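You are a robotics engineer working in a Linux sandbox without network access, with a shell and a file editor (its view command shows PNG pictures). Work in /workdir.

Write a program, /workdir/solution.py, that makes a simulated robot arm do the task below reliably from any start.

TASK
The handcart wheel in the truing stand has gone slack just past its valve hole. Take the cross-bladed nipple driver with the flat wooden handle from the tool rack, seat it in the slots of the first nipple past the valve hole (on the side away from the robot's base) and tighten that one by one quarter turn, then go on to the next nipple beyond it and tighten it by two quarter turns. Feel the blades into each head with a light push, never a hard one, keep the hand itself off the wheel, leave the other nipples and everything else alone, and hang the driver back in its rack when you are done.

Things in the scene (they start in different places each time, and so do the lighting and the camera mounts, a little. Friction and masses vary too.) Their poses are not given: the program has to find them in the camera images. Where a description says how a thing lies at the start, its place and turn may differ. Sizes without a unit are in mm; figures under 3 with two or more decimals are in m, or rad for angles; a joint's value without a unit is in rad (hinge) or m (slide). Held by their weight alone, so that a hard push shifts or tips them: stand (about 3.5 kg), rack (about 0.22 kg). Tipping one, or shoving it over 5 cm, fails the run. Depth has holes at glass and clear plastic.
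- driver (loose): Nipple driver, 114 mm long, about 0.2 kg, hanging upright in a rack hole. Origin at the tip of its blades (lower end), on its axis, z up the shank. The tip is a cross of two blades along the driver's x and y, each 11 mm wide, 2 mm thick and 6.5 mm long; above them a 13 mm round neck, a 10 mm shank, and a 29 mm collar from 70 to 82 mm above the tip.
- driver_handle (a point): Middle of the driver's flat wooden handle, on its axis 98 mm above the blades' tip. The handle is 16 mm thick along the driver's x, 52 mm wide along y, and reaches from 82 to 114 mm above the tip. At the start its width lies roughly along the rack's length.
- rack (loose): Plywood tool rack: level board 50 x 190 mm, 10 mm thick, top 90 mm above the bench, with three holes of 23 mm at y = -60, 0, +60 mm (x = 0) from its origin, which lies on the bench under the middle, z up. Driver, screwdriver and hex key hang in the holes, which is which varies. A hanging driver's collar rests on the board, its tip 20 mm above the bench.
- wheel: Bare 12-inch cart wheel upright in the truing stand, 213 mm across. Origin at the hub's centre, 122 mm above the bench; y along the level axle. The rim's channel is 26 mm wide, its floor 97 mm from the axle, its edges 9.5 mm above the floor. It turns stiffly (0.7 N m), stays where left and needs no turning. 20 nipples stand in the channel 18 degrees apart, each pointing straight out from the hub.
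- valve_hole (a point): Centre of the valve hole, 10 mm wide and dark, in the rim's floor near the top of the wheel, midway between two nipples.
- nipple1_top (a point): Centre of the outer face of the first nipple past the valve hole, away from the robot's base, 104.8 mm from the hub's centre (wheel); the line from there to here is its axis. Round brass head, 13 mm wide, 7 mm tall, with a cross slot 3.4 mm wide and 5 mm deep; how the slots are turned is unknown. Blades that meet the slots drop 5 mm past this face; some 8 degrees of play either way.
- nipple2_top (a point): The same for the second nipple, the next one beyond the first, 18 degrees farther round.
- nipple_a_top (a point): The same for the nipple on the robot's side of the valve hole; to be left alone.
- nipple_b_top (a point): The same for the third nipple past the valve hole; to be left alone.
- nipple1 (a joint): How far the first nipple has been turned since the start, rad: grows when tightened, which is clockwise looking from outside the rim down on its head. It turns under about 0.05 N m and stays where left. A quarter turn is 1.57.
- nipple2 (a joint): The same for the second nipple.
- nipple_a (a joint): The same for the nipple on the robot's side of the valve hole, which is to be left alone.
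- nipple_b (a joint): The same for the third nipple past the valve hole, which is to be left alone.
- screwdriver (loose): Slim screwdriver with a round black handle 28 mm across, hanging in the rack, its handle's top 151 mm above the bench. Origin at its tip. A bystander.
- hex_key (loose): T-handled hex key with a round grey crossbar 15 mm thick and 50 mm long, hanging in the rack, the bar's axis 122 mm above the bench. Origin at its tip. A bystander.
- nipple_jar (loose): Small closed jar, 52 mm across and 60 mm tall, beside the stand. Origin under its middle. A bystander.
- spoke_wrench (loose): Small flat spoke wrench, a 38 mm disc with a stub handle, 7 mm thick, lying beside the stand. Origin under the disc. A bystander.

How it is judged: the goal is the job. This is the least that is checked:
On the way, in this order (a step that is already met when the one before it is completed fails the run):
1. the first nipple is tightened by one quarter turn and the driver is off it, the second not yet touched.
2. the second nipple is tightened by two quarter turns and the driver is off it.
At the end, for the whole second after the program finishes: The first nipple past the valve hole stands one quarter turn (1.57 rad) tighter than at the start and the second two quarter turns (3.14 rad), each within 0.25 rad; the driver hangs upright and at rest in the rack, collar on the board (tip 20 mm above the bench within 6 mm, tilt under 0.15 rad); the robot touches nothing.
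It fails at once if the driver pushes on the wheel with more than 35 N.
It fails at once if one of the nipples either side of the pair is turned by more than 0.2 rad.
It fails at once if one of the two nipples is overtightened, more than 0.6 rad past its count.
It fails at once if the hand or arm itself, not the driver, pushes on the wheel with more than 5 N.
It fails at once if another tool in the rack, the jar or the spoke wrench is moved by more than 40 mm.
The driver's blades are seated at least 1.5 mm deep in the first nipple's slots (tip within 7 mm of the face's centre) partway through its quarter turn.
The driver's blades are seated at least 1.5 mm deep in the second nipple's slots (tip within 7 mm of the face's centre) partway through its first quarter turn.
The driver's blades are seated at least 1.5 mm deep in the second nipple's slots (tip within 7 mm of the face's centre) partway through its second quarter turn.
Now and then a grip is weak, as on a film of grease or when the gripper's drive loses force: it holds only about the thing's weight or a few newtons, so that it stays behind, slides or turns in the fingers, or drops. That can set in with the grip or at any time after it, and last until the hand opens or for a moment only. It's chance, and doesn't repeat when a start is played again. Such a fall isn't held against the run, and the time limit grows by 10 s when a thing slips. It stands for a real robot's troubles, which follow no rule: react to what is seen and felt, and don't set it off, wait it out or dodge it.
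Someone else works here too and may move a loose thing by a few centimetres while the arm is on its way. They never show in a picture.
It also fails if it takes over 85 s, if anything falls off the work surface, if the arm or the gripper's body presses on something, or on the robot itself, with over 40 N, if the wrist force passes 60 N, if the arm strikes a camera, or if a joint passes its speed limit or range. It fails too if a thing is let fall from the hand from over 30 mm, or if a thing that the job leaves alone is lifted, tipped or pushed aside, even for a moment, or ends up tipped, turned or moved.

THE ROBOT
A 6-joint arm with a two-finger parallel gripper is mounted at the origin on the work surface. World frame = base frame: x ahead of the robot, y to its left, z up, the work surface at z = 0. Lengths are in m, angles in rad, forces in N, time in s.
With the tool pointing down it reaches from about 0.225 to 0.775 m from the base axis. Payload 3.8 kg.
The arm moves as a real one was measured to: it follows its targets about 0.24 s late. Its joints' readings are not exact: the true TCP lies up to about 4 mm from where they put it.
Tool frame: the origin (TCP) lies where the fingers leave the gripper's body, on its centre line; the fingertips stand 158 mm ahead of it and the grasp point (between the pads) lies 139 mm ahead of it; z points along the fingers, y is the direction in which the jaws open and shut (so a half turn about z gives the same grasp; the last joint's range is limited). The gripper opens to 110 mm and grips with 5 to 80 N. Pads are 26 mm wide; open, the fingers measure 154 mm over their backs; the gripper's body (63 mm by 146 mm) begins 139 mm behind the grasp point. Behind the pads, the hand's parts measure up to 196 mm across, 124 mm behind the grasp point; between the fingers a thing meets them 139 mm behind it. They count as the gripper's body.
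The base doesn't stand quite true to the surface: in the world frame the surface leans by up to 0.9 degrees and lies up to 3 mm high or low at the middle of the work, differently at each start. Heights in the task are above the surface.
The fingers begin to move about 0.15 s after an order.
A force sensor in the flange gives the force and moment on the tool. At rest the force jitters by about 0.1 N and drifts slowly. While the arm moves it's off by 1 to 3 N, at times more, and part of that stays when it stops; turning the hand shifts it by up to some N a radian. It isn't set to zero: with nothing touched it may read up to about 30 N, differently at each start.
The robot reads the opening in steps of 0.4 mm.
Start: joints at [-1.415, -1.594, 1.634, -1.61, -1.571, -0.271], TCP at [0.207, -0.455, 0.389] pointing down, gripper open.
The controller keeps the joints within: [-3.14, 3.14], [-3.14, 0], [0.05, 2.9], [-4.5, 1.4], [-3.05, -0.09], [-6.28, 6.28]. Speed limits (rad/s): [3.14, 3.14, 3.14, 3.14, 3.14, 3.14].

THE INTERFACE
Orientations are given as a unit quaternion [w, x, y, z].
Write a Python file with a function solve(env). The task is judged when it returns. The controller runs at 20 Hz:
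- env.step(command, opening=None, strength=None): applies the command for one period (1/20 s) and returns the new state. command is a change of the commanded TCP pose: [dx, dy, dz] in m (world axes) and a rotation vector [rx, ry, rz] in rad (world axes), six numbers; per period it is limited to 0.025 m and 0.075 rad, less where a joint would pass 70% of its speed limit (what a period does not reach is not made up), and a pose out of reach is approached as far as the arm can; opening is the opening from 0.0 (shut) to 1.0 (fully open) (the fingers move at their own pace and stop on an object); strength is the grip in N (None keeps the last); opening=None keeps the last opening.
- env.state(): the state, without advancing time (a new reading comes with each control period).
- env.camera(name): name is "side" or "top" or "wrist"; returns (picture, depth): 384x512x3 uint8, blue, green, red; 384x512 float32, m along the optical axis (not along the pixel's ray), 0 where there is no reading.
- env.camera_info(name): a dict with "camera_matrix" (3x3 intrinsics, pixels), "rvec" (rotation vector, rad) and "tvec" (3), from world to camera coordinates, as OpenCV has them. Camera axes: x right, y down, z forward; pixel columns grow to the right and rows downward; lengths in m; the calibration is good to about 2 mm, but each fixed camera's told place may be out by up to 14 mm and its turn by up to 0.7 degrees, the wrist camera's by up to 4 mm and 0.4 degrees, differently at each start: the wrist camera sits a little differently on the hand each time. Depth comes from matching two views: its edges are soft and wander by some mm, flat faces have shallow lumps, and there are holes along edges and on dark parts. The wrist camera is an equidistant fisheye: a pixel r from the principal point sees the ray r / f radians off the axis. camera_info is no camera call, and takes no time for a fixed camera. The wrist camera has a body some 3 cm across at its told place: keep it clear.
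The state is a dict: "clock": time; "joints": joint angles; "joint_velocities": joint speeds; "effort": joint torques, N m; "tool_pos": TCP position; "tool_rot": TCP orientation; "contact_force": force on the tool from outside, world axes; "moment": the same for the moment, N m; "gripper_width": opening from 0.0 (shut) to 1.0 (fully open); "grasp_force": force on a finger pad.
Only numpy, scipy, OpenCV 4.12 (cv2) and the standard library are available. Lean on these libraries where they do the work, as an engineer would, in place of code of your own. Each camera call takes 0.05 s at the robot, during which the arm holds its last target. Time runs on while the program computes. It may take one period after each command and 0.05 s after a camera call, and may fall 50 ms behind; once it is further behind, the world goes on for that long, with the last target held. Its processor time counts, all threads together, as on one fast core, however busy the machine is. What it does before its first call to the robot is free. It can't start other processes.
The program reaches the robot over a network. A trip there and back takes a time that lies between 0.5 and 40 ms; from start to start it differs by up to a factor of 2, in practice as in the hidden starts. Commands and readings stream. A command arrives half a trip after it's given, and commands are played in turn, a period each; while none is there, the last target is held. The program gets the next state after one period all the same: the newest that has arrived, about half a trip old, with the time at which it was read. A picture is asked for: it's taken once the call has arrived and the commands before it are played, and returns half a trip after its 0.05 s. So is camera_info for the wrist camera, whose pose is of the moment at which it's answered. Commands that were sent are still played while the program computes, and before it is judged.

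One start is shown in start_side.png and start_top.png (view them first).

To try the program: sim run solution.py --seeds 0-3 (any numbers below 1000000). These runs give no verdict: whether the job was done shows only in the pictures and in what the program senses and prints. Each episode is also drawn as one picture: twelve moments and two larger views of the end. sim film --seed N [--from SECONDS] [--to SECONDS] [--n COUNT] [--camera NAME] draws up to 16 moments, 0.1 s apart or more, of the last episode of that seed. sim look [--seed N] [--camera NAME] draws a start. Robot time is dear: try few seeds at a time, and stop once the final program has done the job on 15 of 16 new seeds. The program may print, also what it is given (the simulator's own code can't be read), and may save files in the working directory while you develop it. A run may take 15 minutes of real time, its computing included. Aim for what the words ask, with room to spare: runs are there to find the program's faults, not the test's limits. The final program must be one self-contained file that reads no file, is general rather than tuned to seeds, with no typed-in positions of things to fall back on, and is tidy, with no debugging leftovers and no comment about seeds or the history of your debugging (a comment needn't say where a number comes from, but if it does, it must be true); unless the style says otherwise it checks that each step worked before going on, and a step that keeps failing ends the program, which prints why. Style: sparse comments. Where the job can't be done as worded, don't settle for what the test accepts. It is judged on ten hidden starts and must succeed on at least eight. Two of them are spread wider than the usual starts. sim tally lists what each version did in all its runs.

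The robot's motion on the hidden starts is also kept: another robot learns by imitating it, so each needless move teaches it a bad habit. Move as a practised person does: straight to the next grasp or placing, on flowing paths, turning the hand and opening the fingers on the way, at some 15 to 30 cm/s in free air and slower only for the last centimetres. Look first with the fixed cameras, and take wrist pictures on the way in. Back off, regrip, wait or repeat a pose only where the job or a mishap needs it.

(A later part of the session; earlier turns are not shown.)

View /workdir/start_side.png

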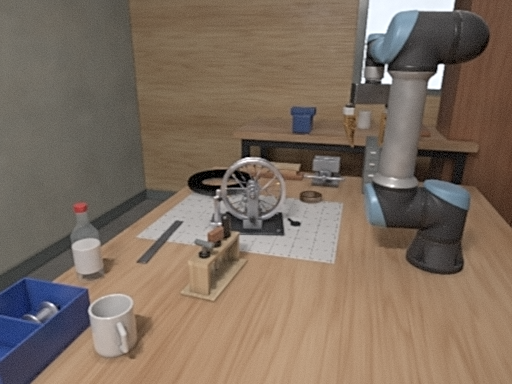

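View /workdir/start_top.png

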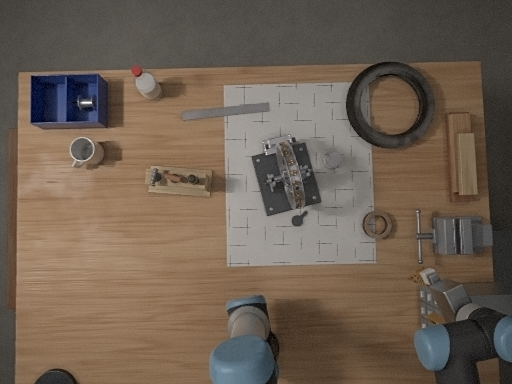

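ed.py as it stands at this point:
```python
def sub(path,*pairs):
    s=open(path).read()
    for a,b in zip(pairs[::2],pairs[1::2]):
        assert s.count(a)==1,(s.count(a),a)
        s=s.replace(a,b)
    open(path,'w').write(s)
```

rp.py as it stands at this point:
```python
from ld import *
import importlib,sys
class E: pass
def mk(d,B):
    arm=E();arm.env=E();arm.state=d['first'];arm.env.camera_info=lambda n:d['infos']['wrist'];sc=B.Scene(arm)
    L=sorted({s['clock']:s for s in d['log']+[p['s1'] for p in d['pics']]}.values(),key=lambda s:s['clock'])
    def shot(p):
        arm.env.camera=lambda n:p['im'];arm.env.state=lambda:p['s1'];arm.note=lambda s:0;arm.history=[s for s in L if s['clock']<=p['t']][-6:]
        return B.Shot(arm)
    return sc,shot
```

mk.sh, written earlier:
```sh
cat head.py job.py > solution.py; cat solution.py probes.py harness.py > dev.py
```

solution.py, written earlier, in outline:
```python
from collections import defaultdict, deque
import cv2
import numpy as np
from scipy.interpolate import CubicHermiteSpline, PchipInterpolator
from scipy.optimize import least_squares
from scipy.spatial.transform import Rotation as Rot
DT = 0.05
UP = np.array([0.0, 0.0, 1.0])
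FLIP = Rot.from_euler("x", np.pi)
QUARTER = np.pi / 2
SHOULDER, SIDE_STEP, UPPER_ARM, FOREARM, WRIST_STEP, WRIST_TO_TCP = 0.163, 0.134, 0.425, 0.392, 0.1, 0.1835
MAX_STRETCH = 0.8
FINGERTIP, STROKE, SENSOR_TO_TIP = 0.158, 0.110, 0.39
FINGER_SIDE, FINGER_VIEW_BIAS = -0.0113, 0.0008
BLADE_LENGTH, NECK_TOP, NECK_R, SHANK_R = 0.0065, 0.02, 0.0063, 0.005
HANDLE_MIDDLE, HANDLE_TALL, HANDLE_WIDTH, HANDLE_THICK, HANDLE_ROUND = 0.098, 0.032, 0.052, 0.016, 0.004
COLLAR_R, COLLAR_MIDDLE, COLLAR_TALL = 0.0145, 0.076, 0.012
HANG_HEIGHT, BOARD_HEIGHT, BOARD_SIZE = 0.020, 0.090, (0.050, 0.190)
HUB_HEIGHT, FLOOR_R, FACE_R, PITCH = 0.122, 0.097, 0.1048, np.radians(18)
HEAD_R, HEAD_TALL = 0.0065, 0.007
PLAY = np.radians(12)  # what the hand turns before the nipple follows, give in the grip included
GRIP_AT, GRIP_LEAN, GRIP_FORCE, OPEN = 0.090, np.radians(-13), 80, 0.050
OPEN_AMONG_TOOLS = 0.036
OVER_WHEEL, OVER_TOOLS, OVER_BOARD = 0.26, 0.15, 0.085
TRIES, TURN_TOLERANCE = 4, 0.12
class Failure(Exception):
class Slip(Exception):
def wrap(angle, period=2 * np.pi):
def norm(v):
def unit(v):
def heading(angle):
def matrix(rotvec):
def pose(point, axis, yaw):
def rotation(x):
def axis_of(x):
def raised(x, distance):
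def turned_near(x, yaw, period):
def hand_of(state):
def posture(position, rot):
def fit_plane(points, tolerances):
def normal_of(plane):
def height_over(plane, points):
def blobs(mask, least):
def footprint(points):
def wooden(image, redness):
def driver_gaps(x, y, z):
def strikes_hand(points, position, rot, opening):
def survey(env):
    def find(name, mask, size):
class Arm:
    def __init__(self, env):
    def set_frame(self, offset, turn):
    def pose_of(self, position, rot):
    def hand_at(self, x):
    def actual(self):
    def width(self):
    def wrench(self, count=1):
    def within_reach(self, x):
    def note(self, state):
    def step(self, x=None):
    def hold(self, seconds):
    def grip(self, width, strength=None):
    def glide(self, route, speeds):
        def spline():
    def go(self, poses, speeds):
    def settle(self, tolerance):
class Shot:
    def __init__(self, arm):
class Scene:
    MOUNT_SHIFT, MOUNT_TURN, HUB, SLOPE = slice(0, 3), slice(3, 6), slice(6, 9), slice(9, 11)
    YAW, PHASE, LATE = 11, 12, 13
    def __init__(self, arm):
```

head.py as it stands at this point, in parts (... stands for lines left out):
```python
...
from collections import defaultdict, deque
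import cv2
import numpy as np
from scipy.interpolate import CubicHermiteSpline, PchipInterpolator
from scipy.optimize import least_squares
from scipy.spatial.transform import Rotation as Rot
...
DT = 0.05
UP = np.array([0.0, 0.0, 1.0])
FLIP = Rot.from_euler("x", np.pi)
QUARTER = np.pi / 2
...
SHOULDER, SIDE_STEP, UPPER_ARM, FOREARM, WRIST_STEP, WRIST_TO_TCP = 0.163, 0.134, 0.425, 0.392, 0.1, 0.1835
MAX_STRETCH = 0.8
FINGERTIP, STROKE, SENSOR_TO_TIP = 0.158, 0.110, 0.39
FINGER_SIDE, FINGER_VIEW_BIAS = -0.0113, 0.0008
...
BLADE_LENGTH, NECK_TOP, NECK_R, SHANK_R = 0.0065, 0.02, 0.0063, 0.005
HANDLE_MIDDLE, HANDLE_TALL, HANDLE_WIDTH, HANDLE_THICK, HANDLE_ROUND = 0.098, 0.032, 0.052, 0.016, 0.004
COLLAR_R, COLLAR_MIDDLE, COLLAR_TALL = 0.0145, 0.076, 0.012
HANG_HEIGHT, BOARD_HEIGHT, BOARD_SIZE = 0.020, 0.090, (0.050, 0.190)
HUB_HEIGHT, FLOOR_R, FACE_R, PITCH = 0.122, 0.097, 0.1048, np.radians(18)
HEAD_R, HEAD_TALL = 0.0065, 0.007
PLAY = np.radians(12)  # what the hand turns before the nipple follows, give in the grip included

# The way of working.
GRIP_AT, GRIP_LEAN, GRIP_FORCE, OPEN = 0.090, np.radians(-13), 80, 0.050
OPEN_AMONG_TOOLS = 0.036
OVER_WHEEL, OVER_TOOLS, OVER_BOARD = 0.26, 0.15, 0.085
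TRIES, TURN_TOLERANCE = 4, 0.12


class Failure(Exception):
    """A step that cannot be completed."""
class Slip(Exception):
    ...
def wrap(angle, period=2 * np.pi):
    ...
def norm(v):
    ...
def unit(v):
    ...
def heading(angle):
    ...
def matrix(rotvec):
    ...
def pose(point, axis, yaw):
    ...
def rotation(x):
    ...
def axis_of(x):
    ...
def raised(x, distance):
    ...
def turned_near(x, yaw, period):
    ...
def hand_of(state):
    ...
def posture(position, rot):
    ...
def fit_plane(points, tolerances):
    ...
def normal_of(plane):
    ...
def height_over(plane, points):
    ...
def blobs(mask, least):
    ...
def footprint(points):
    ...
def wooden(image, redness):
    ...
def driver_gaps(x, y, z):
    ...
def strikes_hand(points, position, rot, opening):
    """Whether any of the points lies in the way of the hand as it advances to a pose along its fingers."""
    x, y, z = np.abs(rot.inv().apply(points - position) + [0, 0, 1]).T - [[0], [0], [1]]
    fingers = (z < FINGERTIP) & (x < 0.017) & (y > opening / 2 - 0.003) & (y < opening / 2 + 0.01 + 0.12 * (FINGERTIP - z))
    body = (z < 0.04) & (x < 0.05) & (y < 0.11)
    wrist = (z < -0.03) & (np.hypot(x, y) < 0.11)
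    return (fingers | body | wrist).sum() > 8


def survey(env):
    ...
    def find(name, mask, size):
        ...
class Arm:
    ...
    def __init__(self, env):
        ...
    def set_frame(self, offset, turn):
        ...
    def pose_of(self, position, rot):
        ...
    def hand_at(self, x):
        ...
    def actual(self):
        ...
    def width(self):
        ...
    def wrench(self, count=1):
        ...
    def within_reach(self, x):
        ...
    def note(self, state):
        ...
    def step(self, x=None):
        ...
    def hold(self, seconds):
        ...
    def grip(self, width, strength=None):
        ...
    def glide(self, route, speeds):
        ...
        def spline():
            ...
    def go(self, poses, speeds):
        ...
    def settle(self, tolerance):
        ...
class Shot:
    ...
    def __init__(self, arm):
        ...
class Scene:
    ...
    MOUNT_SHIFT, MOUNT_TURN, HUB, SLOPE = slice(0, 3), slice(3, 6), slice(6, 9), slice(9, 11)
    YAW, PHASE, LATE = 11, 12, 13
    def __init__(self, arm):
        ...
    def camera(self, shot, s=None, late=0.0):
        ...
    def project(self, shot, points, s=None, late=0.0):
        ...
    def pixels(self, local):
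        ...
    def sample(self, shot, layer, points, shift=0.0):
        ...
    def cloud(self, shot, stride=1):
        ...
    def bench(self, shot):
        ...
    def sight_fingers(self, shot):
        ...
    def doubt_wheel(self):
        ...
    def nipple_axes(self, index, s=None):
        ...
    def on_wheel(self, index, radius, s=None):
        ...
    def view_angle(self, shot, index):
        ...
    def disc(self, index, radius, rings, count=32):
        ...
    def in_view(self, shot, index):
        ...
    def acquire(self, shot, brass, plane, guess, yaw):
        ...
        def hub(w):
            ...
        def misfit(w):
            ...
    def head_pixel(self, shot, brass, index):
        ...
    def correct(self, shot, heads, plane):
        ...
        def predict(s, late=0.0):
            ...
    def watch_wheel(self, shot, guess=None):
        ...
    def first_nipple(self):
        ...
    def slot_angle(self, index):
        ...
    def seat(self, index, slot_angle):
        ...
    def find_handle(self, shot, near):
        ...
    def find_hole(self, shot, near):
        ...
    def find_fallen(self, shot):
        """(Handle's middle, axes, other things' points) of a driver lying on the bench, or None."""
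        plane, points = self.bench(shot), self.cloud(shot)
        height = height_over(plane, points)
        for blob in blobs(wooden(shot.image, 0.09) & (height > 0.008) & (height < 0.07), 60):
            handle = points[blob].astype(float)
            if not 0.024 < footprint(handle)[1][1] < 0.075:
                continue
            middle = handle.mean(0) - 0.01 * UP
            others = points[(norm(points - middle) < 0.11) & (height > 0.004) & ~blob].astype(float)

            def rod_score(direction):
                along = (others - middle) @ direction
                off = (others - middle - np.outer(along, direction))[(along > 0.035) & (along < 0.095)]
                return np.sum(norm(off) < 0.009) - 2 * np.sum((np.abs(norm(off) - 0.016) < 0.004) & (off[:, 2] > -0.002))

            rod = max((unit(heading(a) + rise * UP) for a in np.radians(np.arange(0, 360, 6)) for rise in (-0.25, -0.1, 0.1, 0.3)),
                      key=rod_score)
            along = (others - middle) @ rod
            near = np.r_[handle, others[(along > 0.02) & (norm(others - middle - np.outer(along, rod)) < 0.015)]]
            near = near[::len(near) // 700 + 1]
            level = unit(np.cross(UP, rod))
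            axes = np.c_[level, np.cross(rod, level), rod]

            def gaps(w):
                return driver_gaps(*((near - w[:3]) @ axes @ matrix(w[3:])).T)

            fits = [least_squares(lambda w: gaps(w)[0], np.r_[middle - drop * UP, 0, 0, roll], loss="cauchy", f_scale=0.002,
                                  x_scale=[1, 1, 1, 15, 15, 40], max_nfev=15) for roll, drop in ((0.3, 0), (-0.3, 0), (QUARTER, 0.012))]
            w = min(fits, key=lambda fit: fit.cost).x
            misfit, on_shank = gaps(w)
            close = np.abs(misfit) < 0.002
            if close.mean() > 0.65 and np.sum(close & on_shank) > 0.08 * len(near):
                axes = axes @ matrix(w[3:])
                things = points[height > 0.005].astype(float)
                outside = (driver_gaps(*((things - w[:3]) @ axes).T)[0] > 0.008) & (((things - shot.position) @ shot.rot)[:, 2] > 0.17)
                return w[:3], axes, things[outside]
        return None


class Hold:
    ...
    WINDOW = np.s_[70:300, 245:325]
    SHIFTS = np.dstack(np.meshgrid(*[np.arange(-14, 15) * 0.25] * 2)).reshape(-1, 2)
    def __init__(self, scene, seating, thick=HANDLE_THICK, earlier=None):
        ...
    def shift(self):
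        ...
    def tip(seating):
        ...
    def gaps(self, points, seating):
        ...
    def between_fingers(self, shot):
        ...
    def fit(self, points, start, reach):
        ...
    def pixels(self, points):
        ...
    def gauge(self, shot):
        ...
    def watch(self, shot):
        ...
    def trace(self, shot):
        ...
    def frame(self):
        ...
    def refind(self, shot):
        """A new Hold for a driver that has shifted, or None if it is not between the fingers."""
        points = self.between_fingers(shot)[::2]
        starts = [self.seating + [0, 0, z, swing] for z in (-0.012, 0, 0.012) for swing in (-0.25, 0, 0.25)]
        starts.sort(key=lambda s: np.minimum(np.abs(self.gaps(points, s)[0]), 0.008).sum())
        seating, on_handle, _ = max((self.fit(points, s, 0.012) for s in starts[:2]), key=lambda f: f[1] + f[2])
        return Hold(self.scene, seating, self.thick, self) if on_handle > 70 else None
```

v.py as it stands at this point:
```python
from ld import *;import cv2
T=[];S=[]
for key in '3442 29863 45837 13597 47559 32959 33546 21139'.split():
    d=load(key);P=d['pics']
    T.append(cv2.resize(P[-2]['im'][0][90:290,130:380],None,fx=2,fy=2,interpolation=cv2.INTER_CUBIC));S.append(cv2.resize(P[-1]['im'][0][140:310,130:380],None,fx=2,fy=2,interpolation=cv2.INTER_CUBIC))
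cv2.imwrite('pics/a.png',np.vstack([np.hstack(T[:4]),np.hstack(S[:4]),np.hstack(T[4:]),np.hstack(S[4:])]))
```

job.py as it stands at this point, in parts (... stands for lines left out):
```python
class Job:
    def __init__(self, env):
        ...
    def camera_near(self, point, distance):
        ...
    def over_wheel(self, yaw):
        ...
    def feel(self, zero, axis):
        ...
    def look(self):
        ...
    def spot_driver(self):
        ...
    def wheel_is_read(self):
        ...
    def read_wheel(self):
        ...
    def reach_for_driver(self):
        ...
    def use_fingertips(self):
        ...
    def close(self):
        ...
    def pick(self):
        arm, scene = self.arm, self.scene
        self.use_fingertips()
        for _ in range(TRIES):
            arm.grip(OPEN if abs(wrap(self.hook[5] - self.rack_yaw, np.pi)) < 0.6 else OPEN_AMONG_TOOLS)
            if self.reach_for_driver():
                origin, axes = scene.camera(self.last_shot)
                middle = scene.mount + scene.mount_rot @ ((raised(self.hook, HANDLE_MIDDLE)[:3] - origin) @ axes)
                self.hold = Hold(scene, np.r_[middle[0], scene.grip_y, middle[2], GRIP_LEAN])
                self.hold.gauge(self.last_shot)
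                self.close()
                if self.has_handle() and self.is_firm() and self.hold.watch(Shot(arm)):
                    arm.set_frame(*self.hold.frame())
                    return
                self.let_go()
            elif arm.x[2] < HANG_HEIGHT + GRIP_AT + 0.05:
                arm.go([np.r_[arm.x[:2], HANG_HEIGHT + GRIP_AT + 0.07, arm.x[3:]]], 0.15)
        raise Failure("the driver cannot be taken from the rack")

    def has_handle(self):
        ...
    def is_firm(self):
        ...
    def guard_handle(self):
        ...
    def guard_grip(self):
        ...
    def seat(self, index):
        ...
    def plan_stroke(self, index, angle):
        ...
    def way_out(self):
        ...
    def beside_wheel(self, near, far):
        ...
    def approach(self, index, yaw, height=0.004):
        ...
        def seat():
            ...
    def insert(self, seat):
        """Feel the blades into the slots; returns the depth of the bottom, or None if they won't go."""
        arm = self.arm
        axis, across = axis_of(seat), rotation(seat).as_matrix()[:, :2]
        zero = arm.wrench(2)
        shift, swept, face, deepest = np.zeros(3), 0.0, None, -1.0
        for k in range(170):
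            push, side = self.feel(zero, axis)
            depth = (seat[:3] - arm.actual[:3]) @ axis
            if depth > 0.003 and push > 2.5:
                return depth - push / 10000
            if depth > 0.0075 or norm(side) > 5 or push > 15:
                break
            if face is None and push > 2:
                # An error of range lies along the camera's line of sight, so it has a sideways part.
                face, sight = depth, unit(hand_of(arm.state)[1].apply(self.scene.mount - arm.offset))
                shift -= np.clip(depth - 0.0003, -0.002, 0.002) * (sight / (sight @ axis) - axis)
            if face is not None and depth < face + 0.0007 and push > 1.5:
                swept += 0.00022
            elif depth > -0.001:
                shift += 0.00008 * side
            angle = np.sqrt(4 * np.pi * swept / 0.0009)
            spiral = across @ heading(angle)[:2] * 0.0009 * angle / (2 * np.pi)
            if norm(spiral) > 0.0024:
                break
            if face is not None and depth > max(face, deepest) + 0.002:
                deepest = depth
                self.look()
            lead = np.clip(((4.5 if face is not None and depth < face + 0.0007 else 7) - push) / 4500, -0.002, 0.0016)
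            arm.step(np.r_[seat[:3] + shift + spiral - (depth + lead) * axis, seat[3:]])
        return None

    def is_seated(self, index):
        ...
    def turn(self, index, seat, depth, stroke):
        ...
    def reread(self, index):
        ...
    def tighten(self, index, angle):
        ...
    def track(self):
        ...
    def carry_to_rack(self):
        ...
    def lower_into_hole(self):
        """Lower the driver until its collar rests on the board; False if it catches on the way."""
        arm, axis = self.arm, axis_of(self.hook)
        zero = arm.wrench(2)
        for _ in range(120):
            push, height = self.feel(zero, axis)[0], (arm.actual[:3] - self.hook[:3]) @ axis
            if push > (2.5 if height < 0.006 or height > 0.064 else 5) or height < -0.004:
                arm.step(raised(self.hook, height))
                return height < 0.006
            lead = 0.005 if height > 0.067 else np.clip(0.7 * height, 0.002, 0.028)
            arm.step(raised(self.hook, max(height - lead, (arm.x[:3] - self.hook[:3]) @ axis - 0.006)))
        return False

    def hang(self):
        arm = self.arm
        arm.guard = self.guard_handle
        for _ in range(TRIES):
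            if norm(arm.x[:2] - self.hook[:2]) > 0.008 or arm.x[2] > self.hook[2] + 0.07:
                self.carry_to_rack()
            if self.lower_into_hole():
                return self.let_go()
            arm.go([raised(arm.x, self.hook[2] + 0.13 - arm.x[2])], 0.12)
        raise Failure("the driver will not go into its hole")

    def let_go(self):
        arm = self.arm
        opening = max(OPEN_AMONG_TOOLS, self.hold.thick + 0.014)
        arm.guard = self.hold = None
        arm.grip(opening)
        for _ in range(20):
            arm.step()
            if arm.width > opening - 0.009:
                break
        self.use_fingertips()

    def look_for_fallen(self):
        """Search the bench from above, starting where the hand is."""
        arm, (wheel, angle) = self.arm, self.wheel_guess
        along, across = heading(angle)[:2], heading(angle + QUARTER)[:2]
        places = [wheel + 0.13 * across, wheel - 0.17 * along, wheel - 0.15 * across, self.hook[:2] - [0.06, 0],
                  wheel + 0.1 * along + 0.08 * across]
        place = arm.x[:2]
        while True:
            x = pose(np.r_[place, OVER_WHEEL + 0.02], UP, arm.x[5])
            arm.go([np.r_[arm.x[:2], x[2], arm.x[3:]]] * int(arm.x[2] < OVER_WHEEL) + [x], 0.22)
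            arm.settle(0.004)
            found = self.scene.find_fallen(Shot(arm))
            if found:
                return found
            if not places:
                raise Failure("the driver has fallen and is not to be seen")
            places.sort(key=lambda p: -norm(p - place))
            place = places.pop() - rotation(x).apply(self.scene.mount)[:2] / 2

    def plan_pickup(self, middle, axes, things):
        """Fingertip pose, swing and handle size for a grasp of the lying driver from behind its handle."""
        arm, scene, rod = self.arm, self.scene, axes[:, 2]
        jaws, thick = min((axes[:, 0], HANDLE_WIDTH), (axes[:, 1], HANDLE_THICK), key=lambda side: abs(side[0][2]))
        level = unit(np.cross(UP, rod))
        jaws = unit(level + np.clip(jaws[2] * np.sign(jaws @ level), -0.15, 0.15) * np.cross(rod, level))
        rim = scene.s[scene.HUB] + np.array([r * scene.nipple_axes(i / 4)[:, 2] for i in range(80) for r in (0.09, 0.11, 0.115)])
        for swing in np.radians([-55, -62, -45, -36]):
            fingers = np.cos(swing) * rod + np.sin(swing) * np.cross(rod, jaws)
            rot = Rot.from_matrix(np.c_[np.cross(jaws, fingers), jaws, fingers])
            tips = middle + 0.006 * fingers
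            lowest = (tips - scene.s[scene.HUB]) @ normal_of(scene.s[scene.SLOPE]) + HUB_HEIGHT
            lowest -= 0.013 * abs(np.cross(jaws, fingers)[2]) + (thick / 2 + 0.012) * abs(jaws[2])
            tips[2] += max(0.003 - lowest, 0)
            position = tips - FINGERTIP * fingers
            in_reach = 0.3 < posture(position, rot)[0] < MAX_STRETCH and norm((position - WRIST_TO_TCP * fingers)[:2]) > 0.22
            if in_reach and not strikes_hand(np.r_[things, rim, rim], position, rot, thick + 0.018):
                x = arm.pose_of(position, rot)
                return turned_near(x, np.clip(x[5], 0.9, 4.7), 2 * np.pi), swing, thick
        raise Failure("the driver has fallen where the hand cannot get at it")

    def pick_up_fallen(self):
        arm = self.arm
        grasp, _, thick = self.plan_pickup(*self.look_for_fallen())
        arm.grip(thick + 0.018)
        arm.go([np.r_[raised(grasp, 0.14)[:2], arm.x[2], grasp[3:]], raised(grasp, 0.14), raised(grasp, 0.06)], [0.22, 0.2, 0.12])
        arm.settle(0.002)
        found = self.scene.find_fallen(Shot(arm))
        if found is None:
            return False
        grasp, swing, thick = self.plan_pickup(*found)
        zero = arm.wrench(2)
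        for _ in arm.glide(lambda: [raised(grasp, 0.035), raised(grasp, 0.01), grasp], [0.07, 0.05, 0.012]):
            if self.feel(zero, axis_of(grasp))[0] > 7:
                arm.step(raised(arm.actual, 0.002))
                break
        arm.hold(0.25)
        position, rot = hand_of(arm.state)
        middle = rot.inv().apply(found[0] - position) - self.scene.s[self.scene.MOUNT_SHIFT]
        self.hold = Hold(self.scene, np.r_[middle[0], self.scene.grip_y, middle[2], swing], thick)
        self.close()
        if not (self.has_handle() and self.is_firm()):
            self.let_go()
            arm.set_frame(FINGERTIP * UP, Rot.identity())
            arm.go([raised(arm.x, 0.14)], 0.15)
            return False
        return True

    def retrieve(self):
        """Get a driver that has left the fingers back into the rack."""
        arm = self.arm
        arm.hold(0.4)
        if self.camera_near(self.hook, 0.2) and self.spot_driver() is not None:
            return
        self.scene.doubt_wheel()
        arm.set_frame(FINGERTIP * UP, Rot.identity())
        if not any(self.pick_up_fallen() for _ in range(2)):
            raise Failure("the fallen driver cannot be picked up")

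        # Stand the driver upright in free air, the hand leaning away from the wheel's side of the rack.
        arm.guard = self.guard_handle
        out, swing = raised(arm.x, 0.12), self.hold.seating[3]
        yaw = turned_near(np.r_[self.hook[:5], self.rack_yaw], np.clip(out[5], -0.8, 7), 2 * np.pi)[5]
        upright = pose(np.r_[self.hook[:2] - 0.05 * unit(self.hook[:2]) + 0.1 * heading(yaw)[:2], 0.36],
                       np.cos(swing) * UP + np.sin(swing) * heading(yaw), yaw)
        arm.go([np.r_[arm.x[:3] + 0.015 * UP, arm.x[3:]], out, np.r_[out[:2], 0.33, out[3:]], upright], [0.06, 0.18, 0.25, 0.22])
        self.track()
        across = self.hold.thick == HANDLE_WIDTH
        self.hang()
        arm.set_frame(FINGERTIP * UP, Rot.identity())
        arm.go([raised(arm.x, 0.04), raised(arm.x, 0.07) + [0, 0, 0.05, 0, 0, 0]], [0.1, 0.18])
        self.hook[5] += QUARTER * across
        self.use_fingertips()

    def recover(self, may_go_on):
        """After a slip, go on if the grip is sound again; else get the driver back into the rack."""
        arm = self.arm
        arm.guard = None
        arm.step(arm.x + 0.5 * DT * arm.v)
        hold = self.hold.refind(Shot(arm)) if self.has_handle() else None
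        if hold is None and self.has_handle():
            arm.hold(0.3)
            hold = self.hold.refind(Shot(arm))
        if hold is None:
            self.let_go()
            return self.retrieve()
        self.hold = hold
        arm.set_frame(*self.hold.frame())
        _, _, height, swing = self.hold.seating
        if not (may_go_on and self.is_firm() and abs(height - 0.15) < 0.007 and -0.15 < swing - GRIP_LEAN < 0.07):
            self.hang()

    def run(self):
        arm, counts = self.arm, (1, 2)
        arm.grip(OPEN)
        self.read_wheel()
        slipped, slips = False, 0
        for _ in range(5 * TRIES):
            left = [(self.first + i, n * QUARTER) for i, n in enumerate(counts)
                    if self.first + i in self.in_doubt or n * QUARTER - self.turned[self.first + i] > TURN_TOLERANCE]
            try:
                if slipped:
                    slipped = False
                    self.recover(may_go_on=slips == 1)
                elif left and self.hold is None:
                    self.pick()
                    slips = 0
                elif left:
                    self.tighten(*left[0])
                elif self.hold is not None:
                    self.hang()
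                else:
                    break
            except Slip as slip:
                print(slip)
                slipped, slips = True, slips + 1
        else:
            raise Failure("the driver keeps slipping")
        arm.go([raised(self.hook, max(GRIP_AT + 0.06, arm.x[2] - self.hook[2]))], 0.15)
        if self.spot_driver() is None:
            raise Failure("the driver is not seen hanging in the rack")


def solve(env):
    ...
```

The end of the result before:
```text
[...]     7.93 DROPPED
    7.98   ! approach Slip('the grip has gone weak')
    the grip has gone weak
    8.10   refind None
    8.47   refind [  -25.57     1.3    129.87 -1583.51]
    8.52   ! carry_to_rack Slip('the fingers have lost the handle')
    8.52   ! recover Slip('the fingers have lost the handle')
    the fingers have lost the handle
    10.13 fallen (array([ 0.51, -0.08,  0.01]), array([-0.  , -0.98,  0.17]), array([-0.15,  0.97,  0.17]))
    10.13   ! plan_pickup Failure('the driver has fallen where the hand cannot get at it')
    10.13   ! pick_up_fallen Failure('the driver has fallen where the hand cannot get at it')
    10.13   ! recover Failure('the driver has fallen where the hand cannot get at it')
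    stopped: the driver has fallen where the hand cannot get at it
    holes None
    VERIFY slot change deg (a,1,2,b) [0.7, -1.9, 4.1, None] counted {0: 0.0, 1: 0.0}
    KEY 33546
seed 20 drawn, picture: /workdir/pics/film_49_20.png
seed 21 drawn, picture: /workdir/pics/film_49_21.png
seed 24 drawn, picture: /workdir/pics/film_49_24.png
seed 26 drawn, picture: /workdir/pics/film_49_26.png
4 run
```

```bash
cd /workdir; python3 - <<'E'
from ed import sub
sub('head.py',
"wrist = (z < -0.03) & (np.hypot(x, y) < 0.11)","wrist = (z < -0.03) & (z > -0.26) & (np.hypot(x, y) < 0.1)",
"    body = (z < 0.04) & (x","    body = (z < 0.04) & (z > -0.1) & (x",
"    fingers = (z < FINGERTIP) & (x","    fingers = (z < FINGERTIP) & (z > 0) & (x",
"""    x, y, z = np.abs(rot.inv().apply(points - position) + [0, 0, 1]).T - [[0], [0], [1]]
""","""    x, y, z = rot.inv().apply(points - position).T
    x, y = np.abs(x), np.abs(y)
""",
"""        return Hold(self.scene, seating, self.thick, self) if on_handle > 70 else None""","""        likely = on_handle > 70 and (np.abs(seating - self.seating) < [0.025, 1, 0.028, 0.7]).all()
        return Hold(self.scene, seating, self.thick, self) if likely else None""",
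"            if close.mean() > 0.65 and","            print('FF',w[:3].round(3),len(handle),close.mean().round(2),round(np.sum(close & on_shank)/len(near),2),rod_score(rod)/len(handle),np.mean(np.abs(driver_gaps(*((handle - w[:3]) @ axes @ matrix(w[3:])).T)[0])<.002),footprint(handle)[1])\n            if close.mean() > 0.65 and")
E
sh mk.sh; cat > v.py <<'E'
from rp import *;import solution as B,cv2,time
np.set_printoptions(precision=3,suppress=True,linewidth=200)
out=[]
for key,t0,t1 in (('3442',10.5,11.1),('29863',11.5,22.7),('47559',10,10.4),('33546',9.8,10.2)):
    d=load(key);sc,shot=mk(d,B)
    for p in d['pics']:
        if t0<p['t']<t1:
            print(key,p['t']);t=time.time();r=sc.find_fallen(shot(p));print(time.time()-t);im=p['im'][0].copy()
            if r:
                for k in (0,.03,.06,.098): cv2.circle(im,tuple(sc.project(shot(p),r[0]+k*r[1][:,2]).astype(int)),2,(0,255,0),-1)
            out.append(im)
out+=[out[0]*0]*(-len(out)%3)
cv2.imwrite('pics/a.png',np.vstack([np.hstack(out[i:i+3]) for i in range(0,len(out),3)]))
E
python3 v.py
```

View /workdir/pics/a.png

```text
3442 10.9417
FF [ 0.539 -0.094  0.017] 529 0.88 0.22 0.4045368620037807 0.9395085066162571 [0.028 0.049]
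0.0798032283782959
29863 12.2083
FF [0.548 0.16  0.01 ] 399 0.81 0.01 0.007518796992481203 0.8145363408521303 [0.032 0.056]
FF [ 0.418 -0.387  0.031] 95 0.7 0.17 0.23157894736842105 0.7368421052631579 [0.013 0.063]
0.0928809642791748
29863 15.6417
FF [ 0.427 -0.439  0.039] 80 0.52 0.39 8.4625 0.2 [0.007 0.031]
0.09956979751586914
29863 17.5917
FF [ 0.41  -0.366  0.023] 180 0.54 0.2 0.5222222222222223 0.6722222222222223 [0.025 0.071]
FF [ 0.403 -0.428  0.022] 103 0.58 0.19 1.3689320388349515 0.6990291262135923 [0.013 0.043]
FF [ 0.382 -0.414  0.01 ] 68 0.51 0.07 0.1323529411764706 0.5147058823529411 [0.01  0.047]
0.1745140552520752
29863 19.175
FF [ 0.886 -0.373  0.019] 75 0.47 0.41 0.36 0.26666666666666666 [0.018 0.066]
FF [ 0.908 -0.551  0.037] 50 0.52 0.3 3.26 0.54 [0.024 0.052]
FF [ 0.568 -0.659  0.028] 136 0.65 0.03 0.09558823529411764 0.7279411764705882 [0.039 0.04 ]
0.1830911636352539
29863 20.9083
FF [ 0.702 -0.406  0.046] 61 0.46 0.35 0.8852459016393442 0.6229508196721312 [0.023 0.063]
FF [0.017 0.044 0.038] 63 0.61 0.12 0.1111111111111111 0.6190476190476191 [0.011 0.052]
FF [ 0.407 -0.361  0.018] 105 0.53 0.14 0.5238095238095238 0.5904761904761905 [0.014 0.055]
0.17556548118591309
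29863 22.5917
FF [0.545 0.165 0.011] 664 0.85 0.16 0.2680722891566265 0.9201807228915663 [0.047 0.058]
0.06998729705810547
47559 10.3333
FF [0.486 0.258 0.02 ] 79 0.43 0.27 3.1645569620253164 0.35443037974683544 [0.01  0.031]
FF [0.532 0.109 0.013] 616 0.79 0.21 0.42694805194805197 0.8506493506493507 [0.045 0.051]
0.1357097625732422
33546 10.1333
FF [ 0.515 -0.082  0.013] 453 0.83 0.23 0.46799116997792495 0.9271523178807947 [0.029 0.046]
0.06713342666625977
```

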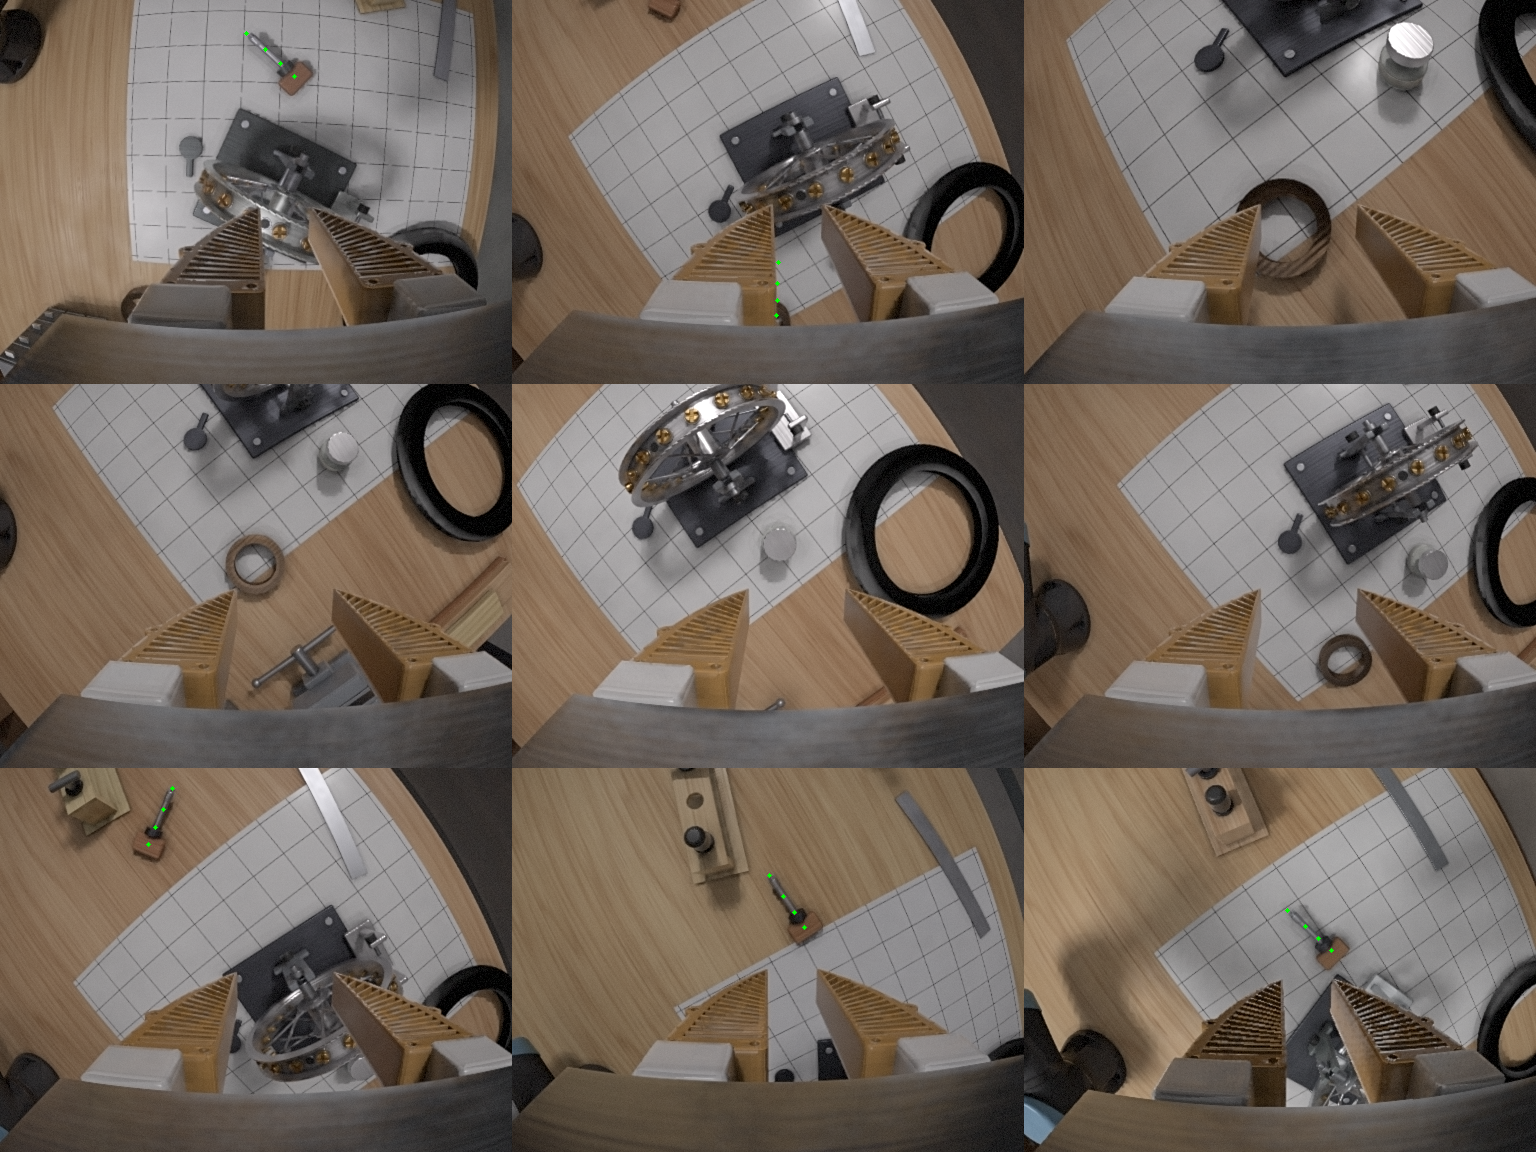

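```bash
cd /workdir; python3 - <<'E'
from ed import sub
s=open('head.py').read()
s=''.join(l for l in s.splitlines(True) if "print('FF'" not in l)
open('head.py','w').write(s)
sub('head.py',"(height < 0.07), 60)","(height < 0.07), 170)","close.mean() > 0.65","close.mean() > 0.7",
"OPEN_AMONG_TOOLS = 0.036","OPEN_AMONG_TOOLS, STEEPEST_HANG = 0.036, np.radians(-65)")
sub('job.py',
"""        places = [wheel + 0.13 * across, wheel - 0.17 * along, wheel - 0.15 * across, self.hook[:2] - [0.06, 0],
                  wheel + 0.1 * along + 0.08 * across]
        place = arm.x[:2]
        while True:
            x = pose(np.r_[place, OVER_WHEEL + 0.02], UP, arm.x[5])
""","""        places = [wheel + 0.18 * across, 0.85 * self.hook[:2], wheel - 0.17 * along, wheel - 0.15 * across]
        aside = rotation(pose(UP, UP, arm.x[5])).apply(self.scene.mount)[:2]
        for place in [arm.x[:2], *(np.array(places) - aside / 2)]:
            x = pose(np.r_[place, OVER_WHEEL + 0.02], UP, arm.x[5])
""",
"""            if not places:
                raise Failure("the driver has fallen and is not to be seen")
            places.sort(key=lambda p: -norm(p - place))
            place = places.pop() - rotation(x).apply(self.scene.mount)[:2] / 2
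""","""        raise Failure("the driver has fallen and is not to be seen")
""",
"[-55, -62, -45, -36]","[-56, -63, -48, -85, -100, -115]",
"""        arm.go([np.r_[raised(grasp, 0.14)[:2], arm.x[2], grasp[3:]], raised(grasp, 0.14), raised(grasp, 0.06)], [0.22, 0.2, 0.12])
""","""        above = raised(grasp, 0.14)
        arm.go([np.r_[above[:2], arm.x[2], above[3:]], above, raised(grasp, 0.06)], [0.22, 0.22, 0.14])
""",
"""        zero = arm.wrench(2)
        for _ in arm.glide(lambda: [raised(grasp, 0.035), raised(grasp, 0.01), grasp], [0.07, 0.05, 0.012]):
            if self.feel(zero, axis_of(grasp))[0] > 7:
                arm.step(raised(arm.actual, 0.002))
                break
        arm.hold(0.25)
""","""        self.touch_down([raised(grasp, 0.035), raised(grasp, 0.008), grasp], [0.08, 0.06, 0.014])
""",
"""        if not (self.has_handle() and self.is_firm()):
            self.let_go()
            arm.set_frame(FINGERTIP * UP, Rot.identity())
            arm.go([raised(arm.x, 0.14)], 0.15)
            return False
        return True
""","""        if self.has_handle() and self.is_firm():
            if swing > STEEPEST_HANG:
                return True
            self.lay_in_the_open(found[1][:, 2])
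        self.let_go()
        arm.go([raised(arm.x, 0.12)], 0.18)
        return False

    def lay_in_the_open(self, rod):
        \"\"\"Put a driver that could only be taken from above where there is room to take it from behind.\"\"\"
        arm, start = self.arm, self.arm.x
        turn = wrap(self.rack_yaw - np.arctan2(rod[1], rod[0]))
        spot = self.hook[:3] - 0.17 * heading(self.rack_yaw + QUARTER) - 0.05 * heading(self.rack_yaw)
        down = pose(spot - 0.008 * UP, matrix(turn * UP) @ axis_of(start), start[5] + turn)
        arm.go([raised(start, 0.1), np.r_[raised(start, 0.1)[:2], OVER_WHEEL + 0.02, start[3:]],
                np.r_[down[:2], OVER_WHEEL, down[3:]], np.r_[down[:2], down[2] + 0.016, down[3:]]], [0.15, 0.25, 0.22, 0.2])
        arm.settle(0.003)
        self.touch_down([down], 0.016)
""",
"""    def pick_up_fallen(self):
""","""    def touch_down(self, poses, speeds):
        \"\"\"Go through the poses, but stop short on meeting something.\"\"\"
        arm, zero = self.arm, self.arm.wrench(2)
        for _ in arm.glide(lambda: poses, speeds):
            if self.feel(zero, UP)[0] > 5:
                arm.step(raised(arm.actual, 0.002))
                break
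        arm.hold(0.25)

    def pick_up_fallen(self):
        \"\"\"True if the fallen driver is in the hand in a way that it can be hung up.\"\"\"
""",
"for _ in range(2)):","for _ in range(3)):",
"""                break
        self.use_fingertips()
""","""                break
        arm.set_frame(FINGERTIP * UP, Rot.identity())
""",
"""        self.scene.doubt_wheel()
        arm.set_frame(FINGERTIP * UP, Rot.identity())
""","""        self.scene.doubt_wheel()
""",
"""        self.hang()
        arm.set_frame(FINGERTIP * UP, Rot.identity())
""","""        self.hang()
""",
"""        self.hook[5] += QUARTER * across
        self.use_fingertips()
""","""        self.hook[5] += QUARTER * across
""",
"""        self.use_fingertips()
        for _ in range(TRIES):
""","""        for _ in range(TRIES):
            self.use_fingertips()
""",
"""        arm.go([raised(self.hook, max(GRIP_AT + 0.06, arm.x[2] - self.hook[2]))], 0.15)
""","""        self.use_fingertips()
        arm.go([raised(self.hook, max(GRIP_AT + 0.06, arm.x[2] - self.hook[2]))], 0.15)
""",
)
E
sh mk.sh; cat dev.py drop.py dropx.py > dev2.py; sim run dev2.py --seeds 20,22,24,27 | grep -v -E "printed"
```

```text
seed 20: ran (17.35 s, 0.26 s of it while the program computed)
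  peaks (forces smoothed over 0.04 s; joint_speed as a share of its limit): {'wrist_N': 3.44, 'joint_speed': 0.25}
    2.72 wheel [ 0.52 -0.27  0.13] first 0 lean2 13 gaps [(7, -0.79), (7, 0.08), (7, 0.04)] votes [7, 7]
    5.95 pick [0.64 0.2  4.91] seating [  -1.17    0.98  151.12 -226.89] [-0.42  0.   -0.32 13.18] 636 bias 1.07 w 13.35 79.99
    8.81   moved [-35.63   0.    -6.66 575.2 ] (np.int64(0), np.int64(59)) w 17.57 0.0
    8.81   ! approach Slip('the driver has moved in the fingers')
    the driver has moved in the fingers
    8.93   refind None
    8.86 DROPPED
    9.28   refind None
    10.84 fallen (array([ 0.54, -0.09,  0.02]), array([0.01, 0.99, 0.16]), array([-0.76,  0.63,  0.16]))
    10.84 plan pickup (array([ 0.54, -0.09,  0.01, -0.01, -0.  ,  5.59]), np.float64(-1.7453292519943295), 0.052)
    13.65 fallen (array([ 0.54, -0.09,  0.02]), array([0.  , 0.98, 0.18]), array([-0.76,  0.62,  0.18]))
    13.65   ! plan_pickup Failure('the driver has fallen where the hand cannot get at it')
    13.65   ! pick_up_fallen Failure('the driver has fallen where the hand cannot get at it')
    13.65   ! recover Failure('the driver has fallen where the hand cannot get at it')
    stopped: the driver has fallen where the hand cannot get at it
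    holes None
    VERIFY slot change deg (a,1,2,b) [0.6, 0.8, 1.1, None] counted {0: 0.0, 1: 0.0}
    KEY 3442
seed 22: ran (20.67 s, 0.25 s of it while the program computed)
  peaks (forces smoothed over 0.04 s; joint_speed as a share of its limit): {'wrist_N': 3.25, 'joint_speed': 0.5}
    2.86 wheel [ 0.58 -0.15  0.12] first 0 lean2 15 gaps [(7, 0.1), (7, -0.77), (7, 0.11), (3, -0.0)] votes [7, 7]
    6.24 pick [0.46 0.33 4.38] seating [  -0.21   -0.19  151.16 -226.89] [-1.18  0.   -1.24 26.1 ] 650 bias 0.35 w 13.35 79.99
    9.13 DROPPED
    9.18   ! approach Slip('the grip has gone weak')
    the grip has gone weak
    9.29   refind None
    9.65   refind None
    11.22 fallen (array([ 0.48, -0.01,  0.01]), array([ 0.04, -0.98,  0.18]), array([ 0.35, -0.92,  0.18]))
    11.22 plan pickup (array([ 0.48, -0.02,  0.01, -0.73, -0.24,  1.94]), np.float64(-0.9773843811168246), 0.052)
    16.77 fallen (array([ 0.48, -0.01,  0.01]), array([-0.01,  0.98,  0.19]), array([ 0.4 , -0.9 ,  0.19]))
    16.77   ! plan_pickup Failure('the driver has fallen where the hand cannot get at it')
    16.77   ! pick_up_fallen Failure('the driver has fallen where the hand cannot get at it')
    16.77   ! recover Failure('the driver has fallen where the hand cannot get at it')
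    stopped: the driver has fallen where the hand cannot get at it
    holes None
    VERIFY slot change deg (a,1,2,b) [0.5, 0.8, 0.5, None] counted {0: 0.0, 1: 0.0}
    KEY 45837
seed 24: ran (13.99 s, 0.13 s of it while the program computed)
  peaks (forces smoothed over 0.04 s; joint_speed as a share of its limit): {'wrist_N': 2.99, 'joint_speed': 0.26}
    2.55 wheel [ 0.52 -0.21  0.12] first 0 lean2 14 gaps [(6, 0.09), (7, -0.79), (7, 0.16), (4, 0.08)] votes [7, 7]
    6.20 pick [0.49 0.34 4.38] seating [  -4.5     4.78  151.33 -226.89] [-0.47  0.   -1.37 24.96] 615 bias 0.37 w 13.35 79.99
    8.13 DROPPED
    8.18   ! approach Slip('the grip has gone weak')
    the grip has gone weak
    8.29   refind None
    8.65   refind None
    10.23 fallen (array([0.53, 0.1 , 0.01]), array([-0.03,  0.98,  0.19]), array([-0.09,  0.98,  0.19]))
    10.23   ! plan_pickup Failure('the driver has fallen where the hand cannot get at it')
    10.23   ! pick_up_fallen Failure('the driver has fallen where the hand cannot get at it')
    10.23   ! recover Failure('the driver has fallen where the hand cannot get at it')
    stopped: the driver has fallen where the hand cannot get at it
    holes None
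    VERIFY slot change deg (a,1,2,b) [-0.1, 0.4, 1.3, None] counted {0: 0.0, 1: 0.0}
    KEY 47559
seed 27: ran (12.4 s, 0.1 s of it while the program computed)
  peaks (forces smoothed over 0.04 s; joint_speed as a share of its limit): {'wrist_N': 2.84, 'joint_speed': 0.23}
    3.05 wheel [ 0.55 -0.07  0.12] first -1 lean2 2 gaps [(5, -0.98), (5, 0.04), (5, 0.04), (2, 0.05)] votes [5, 5]
    5.36 pick [0.53 0.23 4.31] seating [  -1.34   -1.02  151.23 -226.89] [-0.43  0.   -1.34 42.68] 553 bias 0.44 w 13.35 79.99
    7.31 DROPPED
    7.36   ! approach Slip('the grip has gone weak')
    the grip has gone weak
    7.47   refind None
    7.83   refind None
    9.45 fallen (array([ 0.43, -0.04,  0.02]), array([ 0.33, -0.93,  0.19]), array([-0.13,  0.97,  0.19]))
    9.45   ! plan_pickup Failure('the driver has fallen where the hand cannot get at it')
    9.45   ! pick_up_fallen Failure('the driver has fallen where the hand cannot get at it')
    9.45   ! recover Failure('the driver has fallen where the hand cannot get at it')
    stopped: the driver has fallen where the hand cannot get at it
    holes None
    VERIFY slot change deg (a,1,2,b) [None, 1.3, 0.3, -0.6] counted {-1: 0.0, 0: 0.0}
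    KEY 21139
seed 20 drawn, picture: /workdir/pics/film_53_20.png
seed 22 drawn, picture: /workdir/pics/film_53_22.png
seed 24 drawn, picture: /workdir/pics/film_53_24.png
seed 27 drawn, picture: /workdir/pics/film_53_27.png
4 run
```

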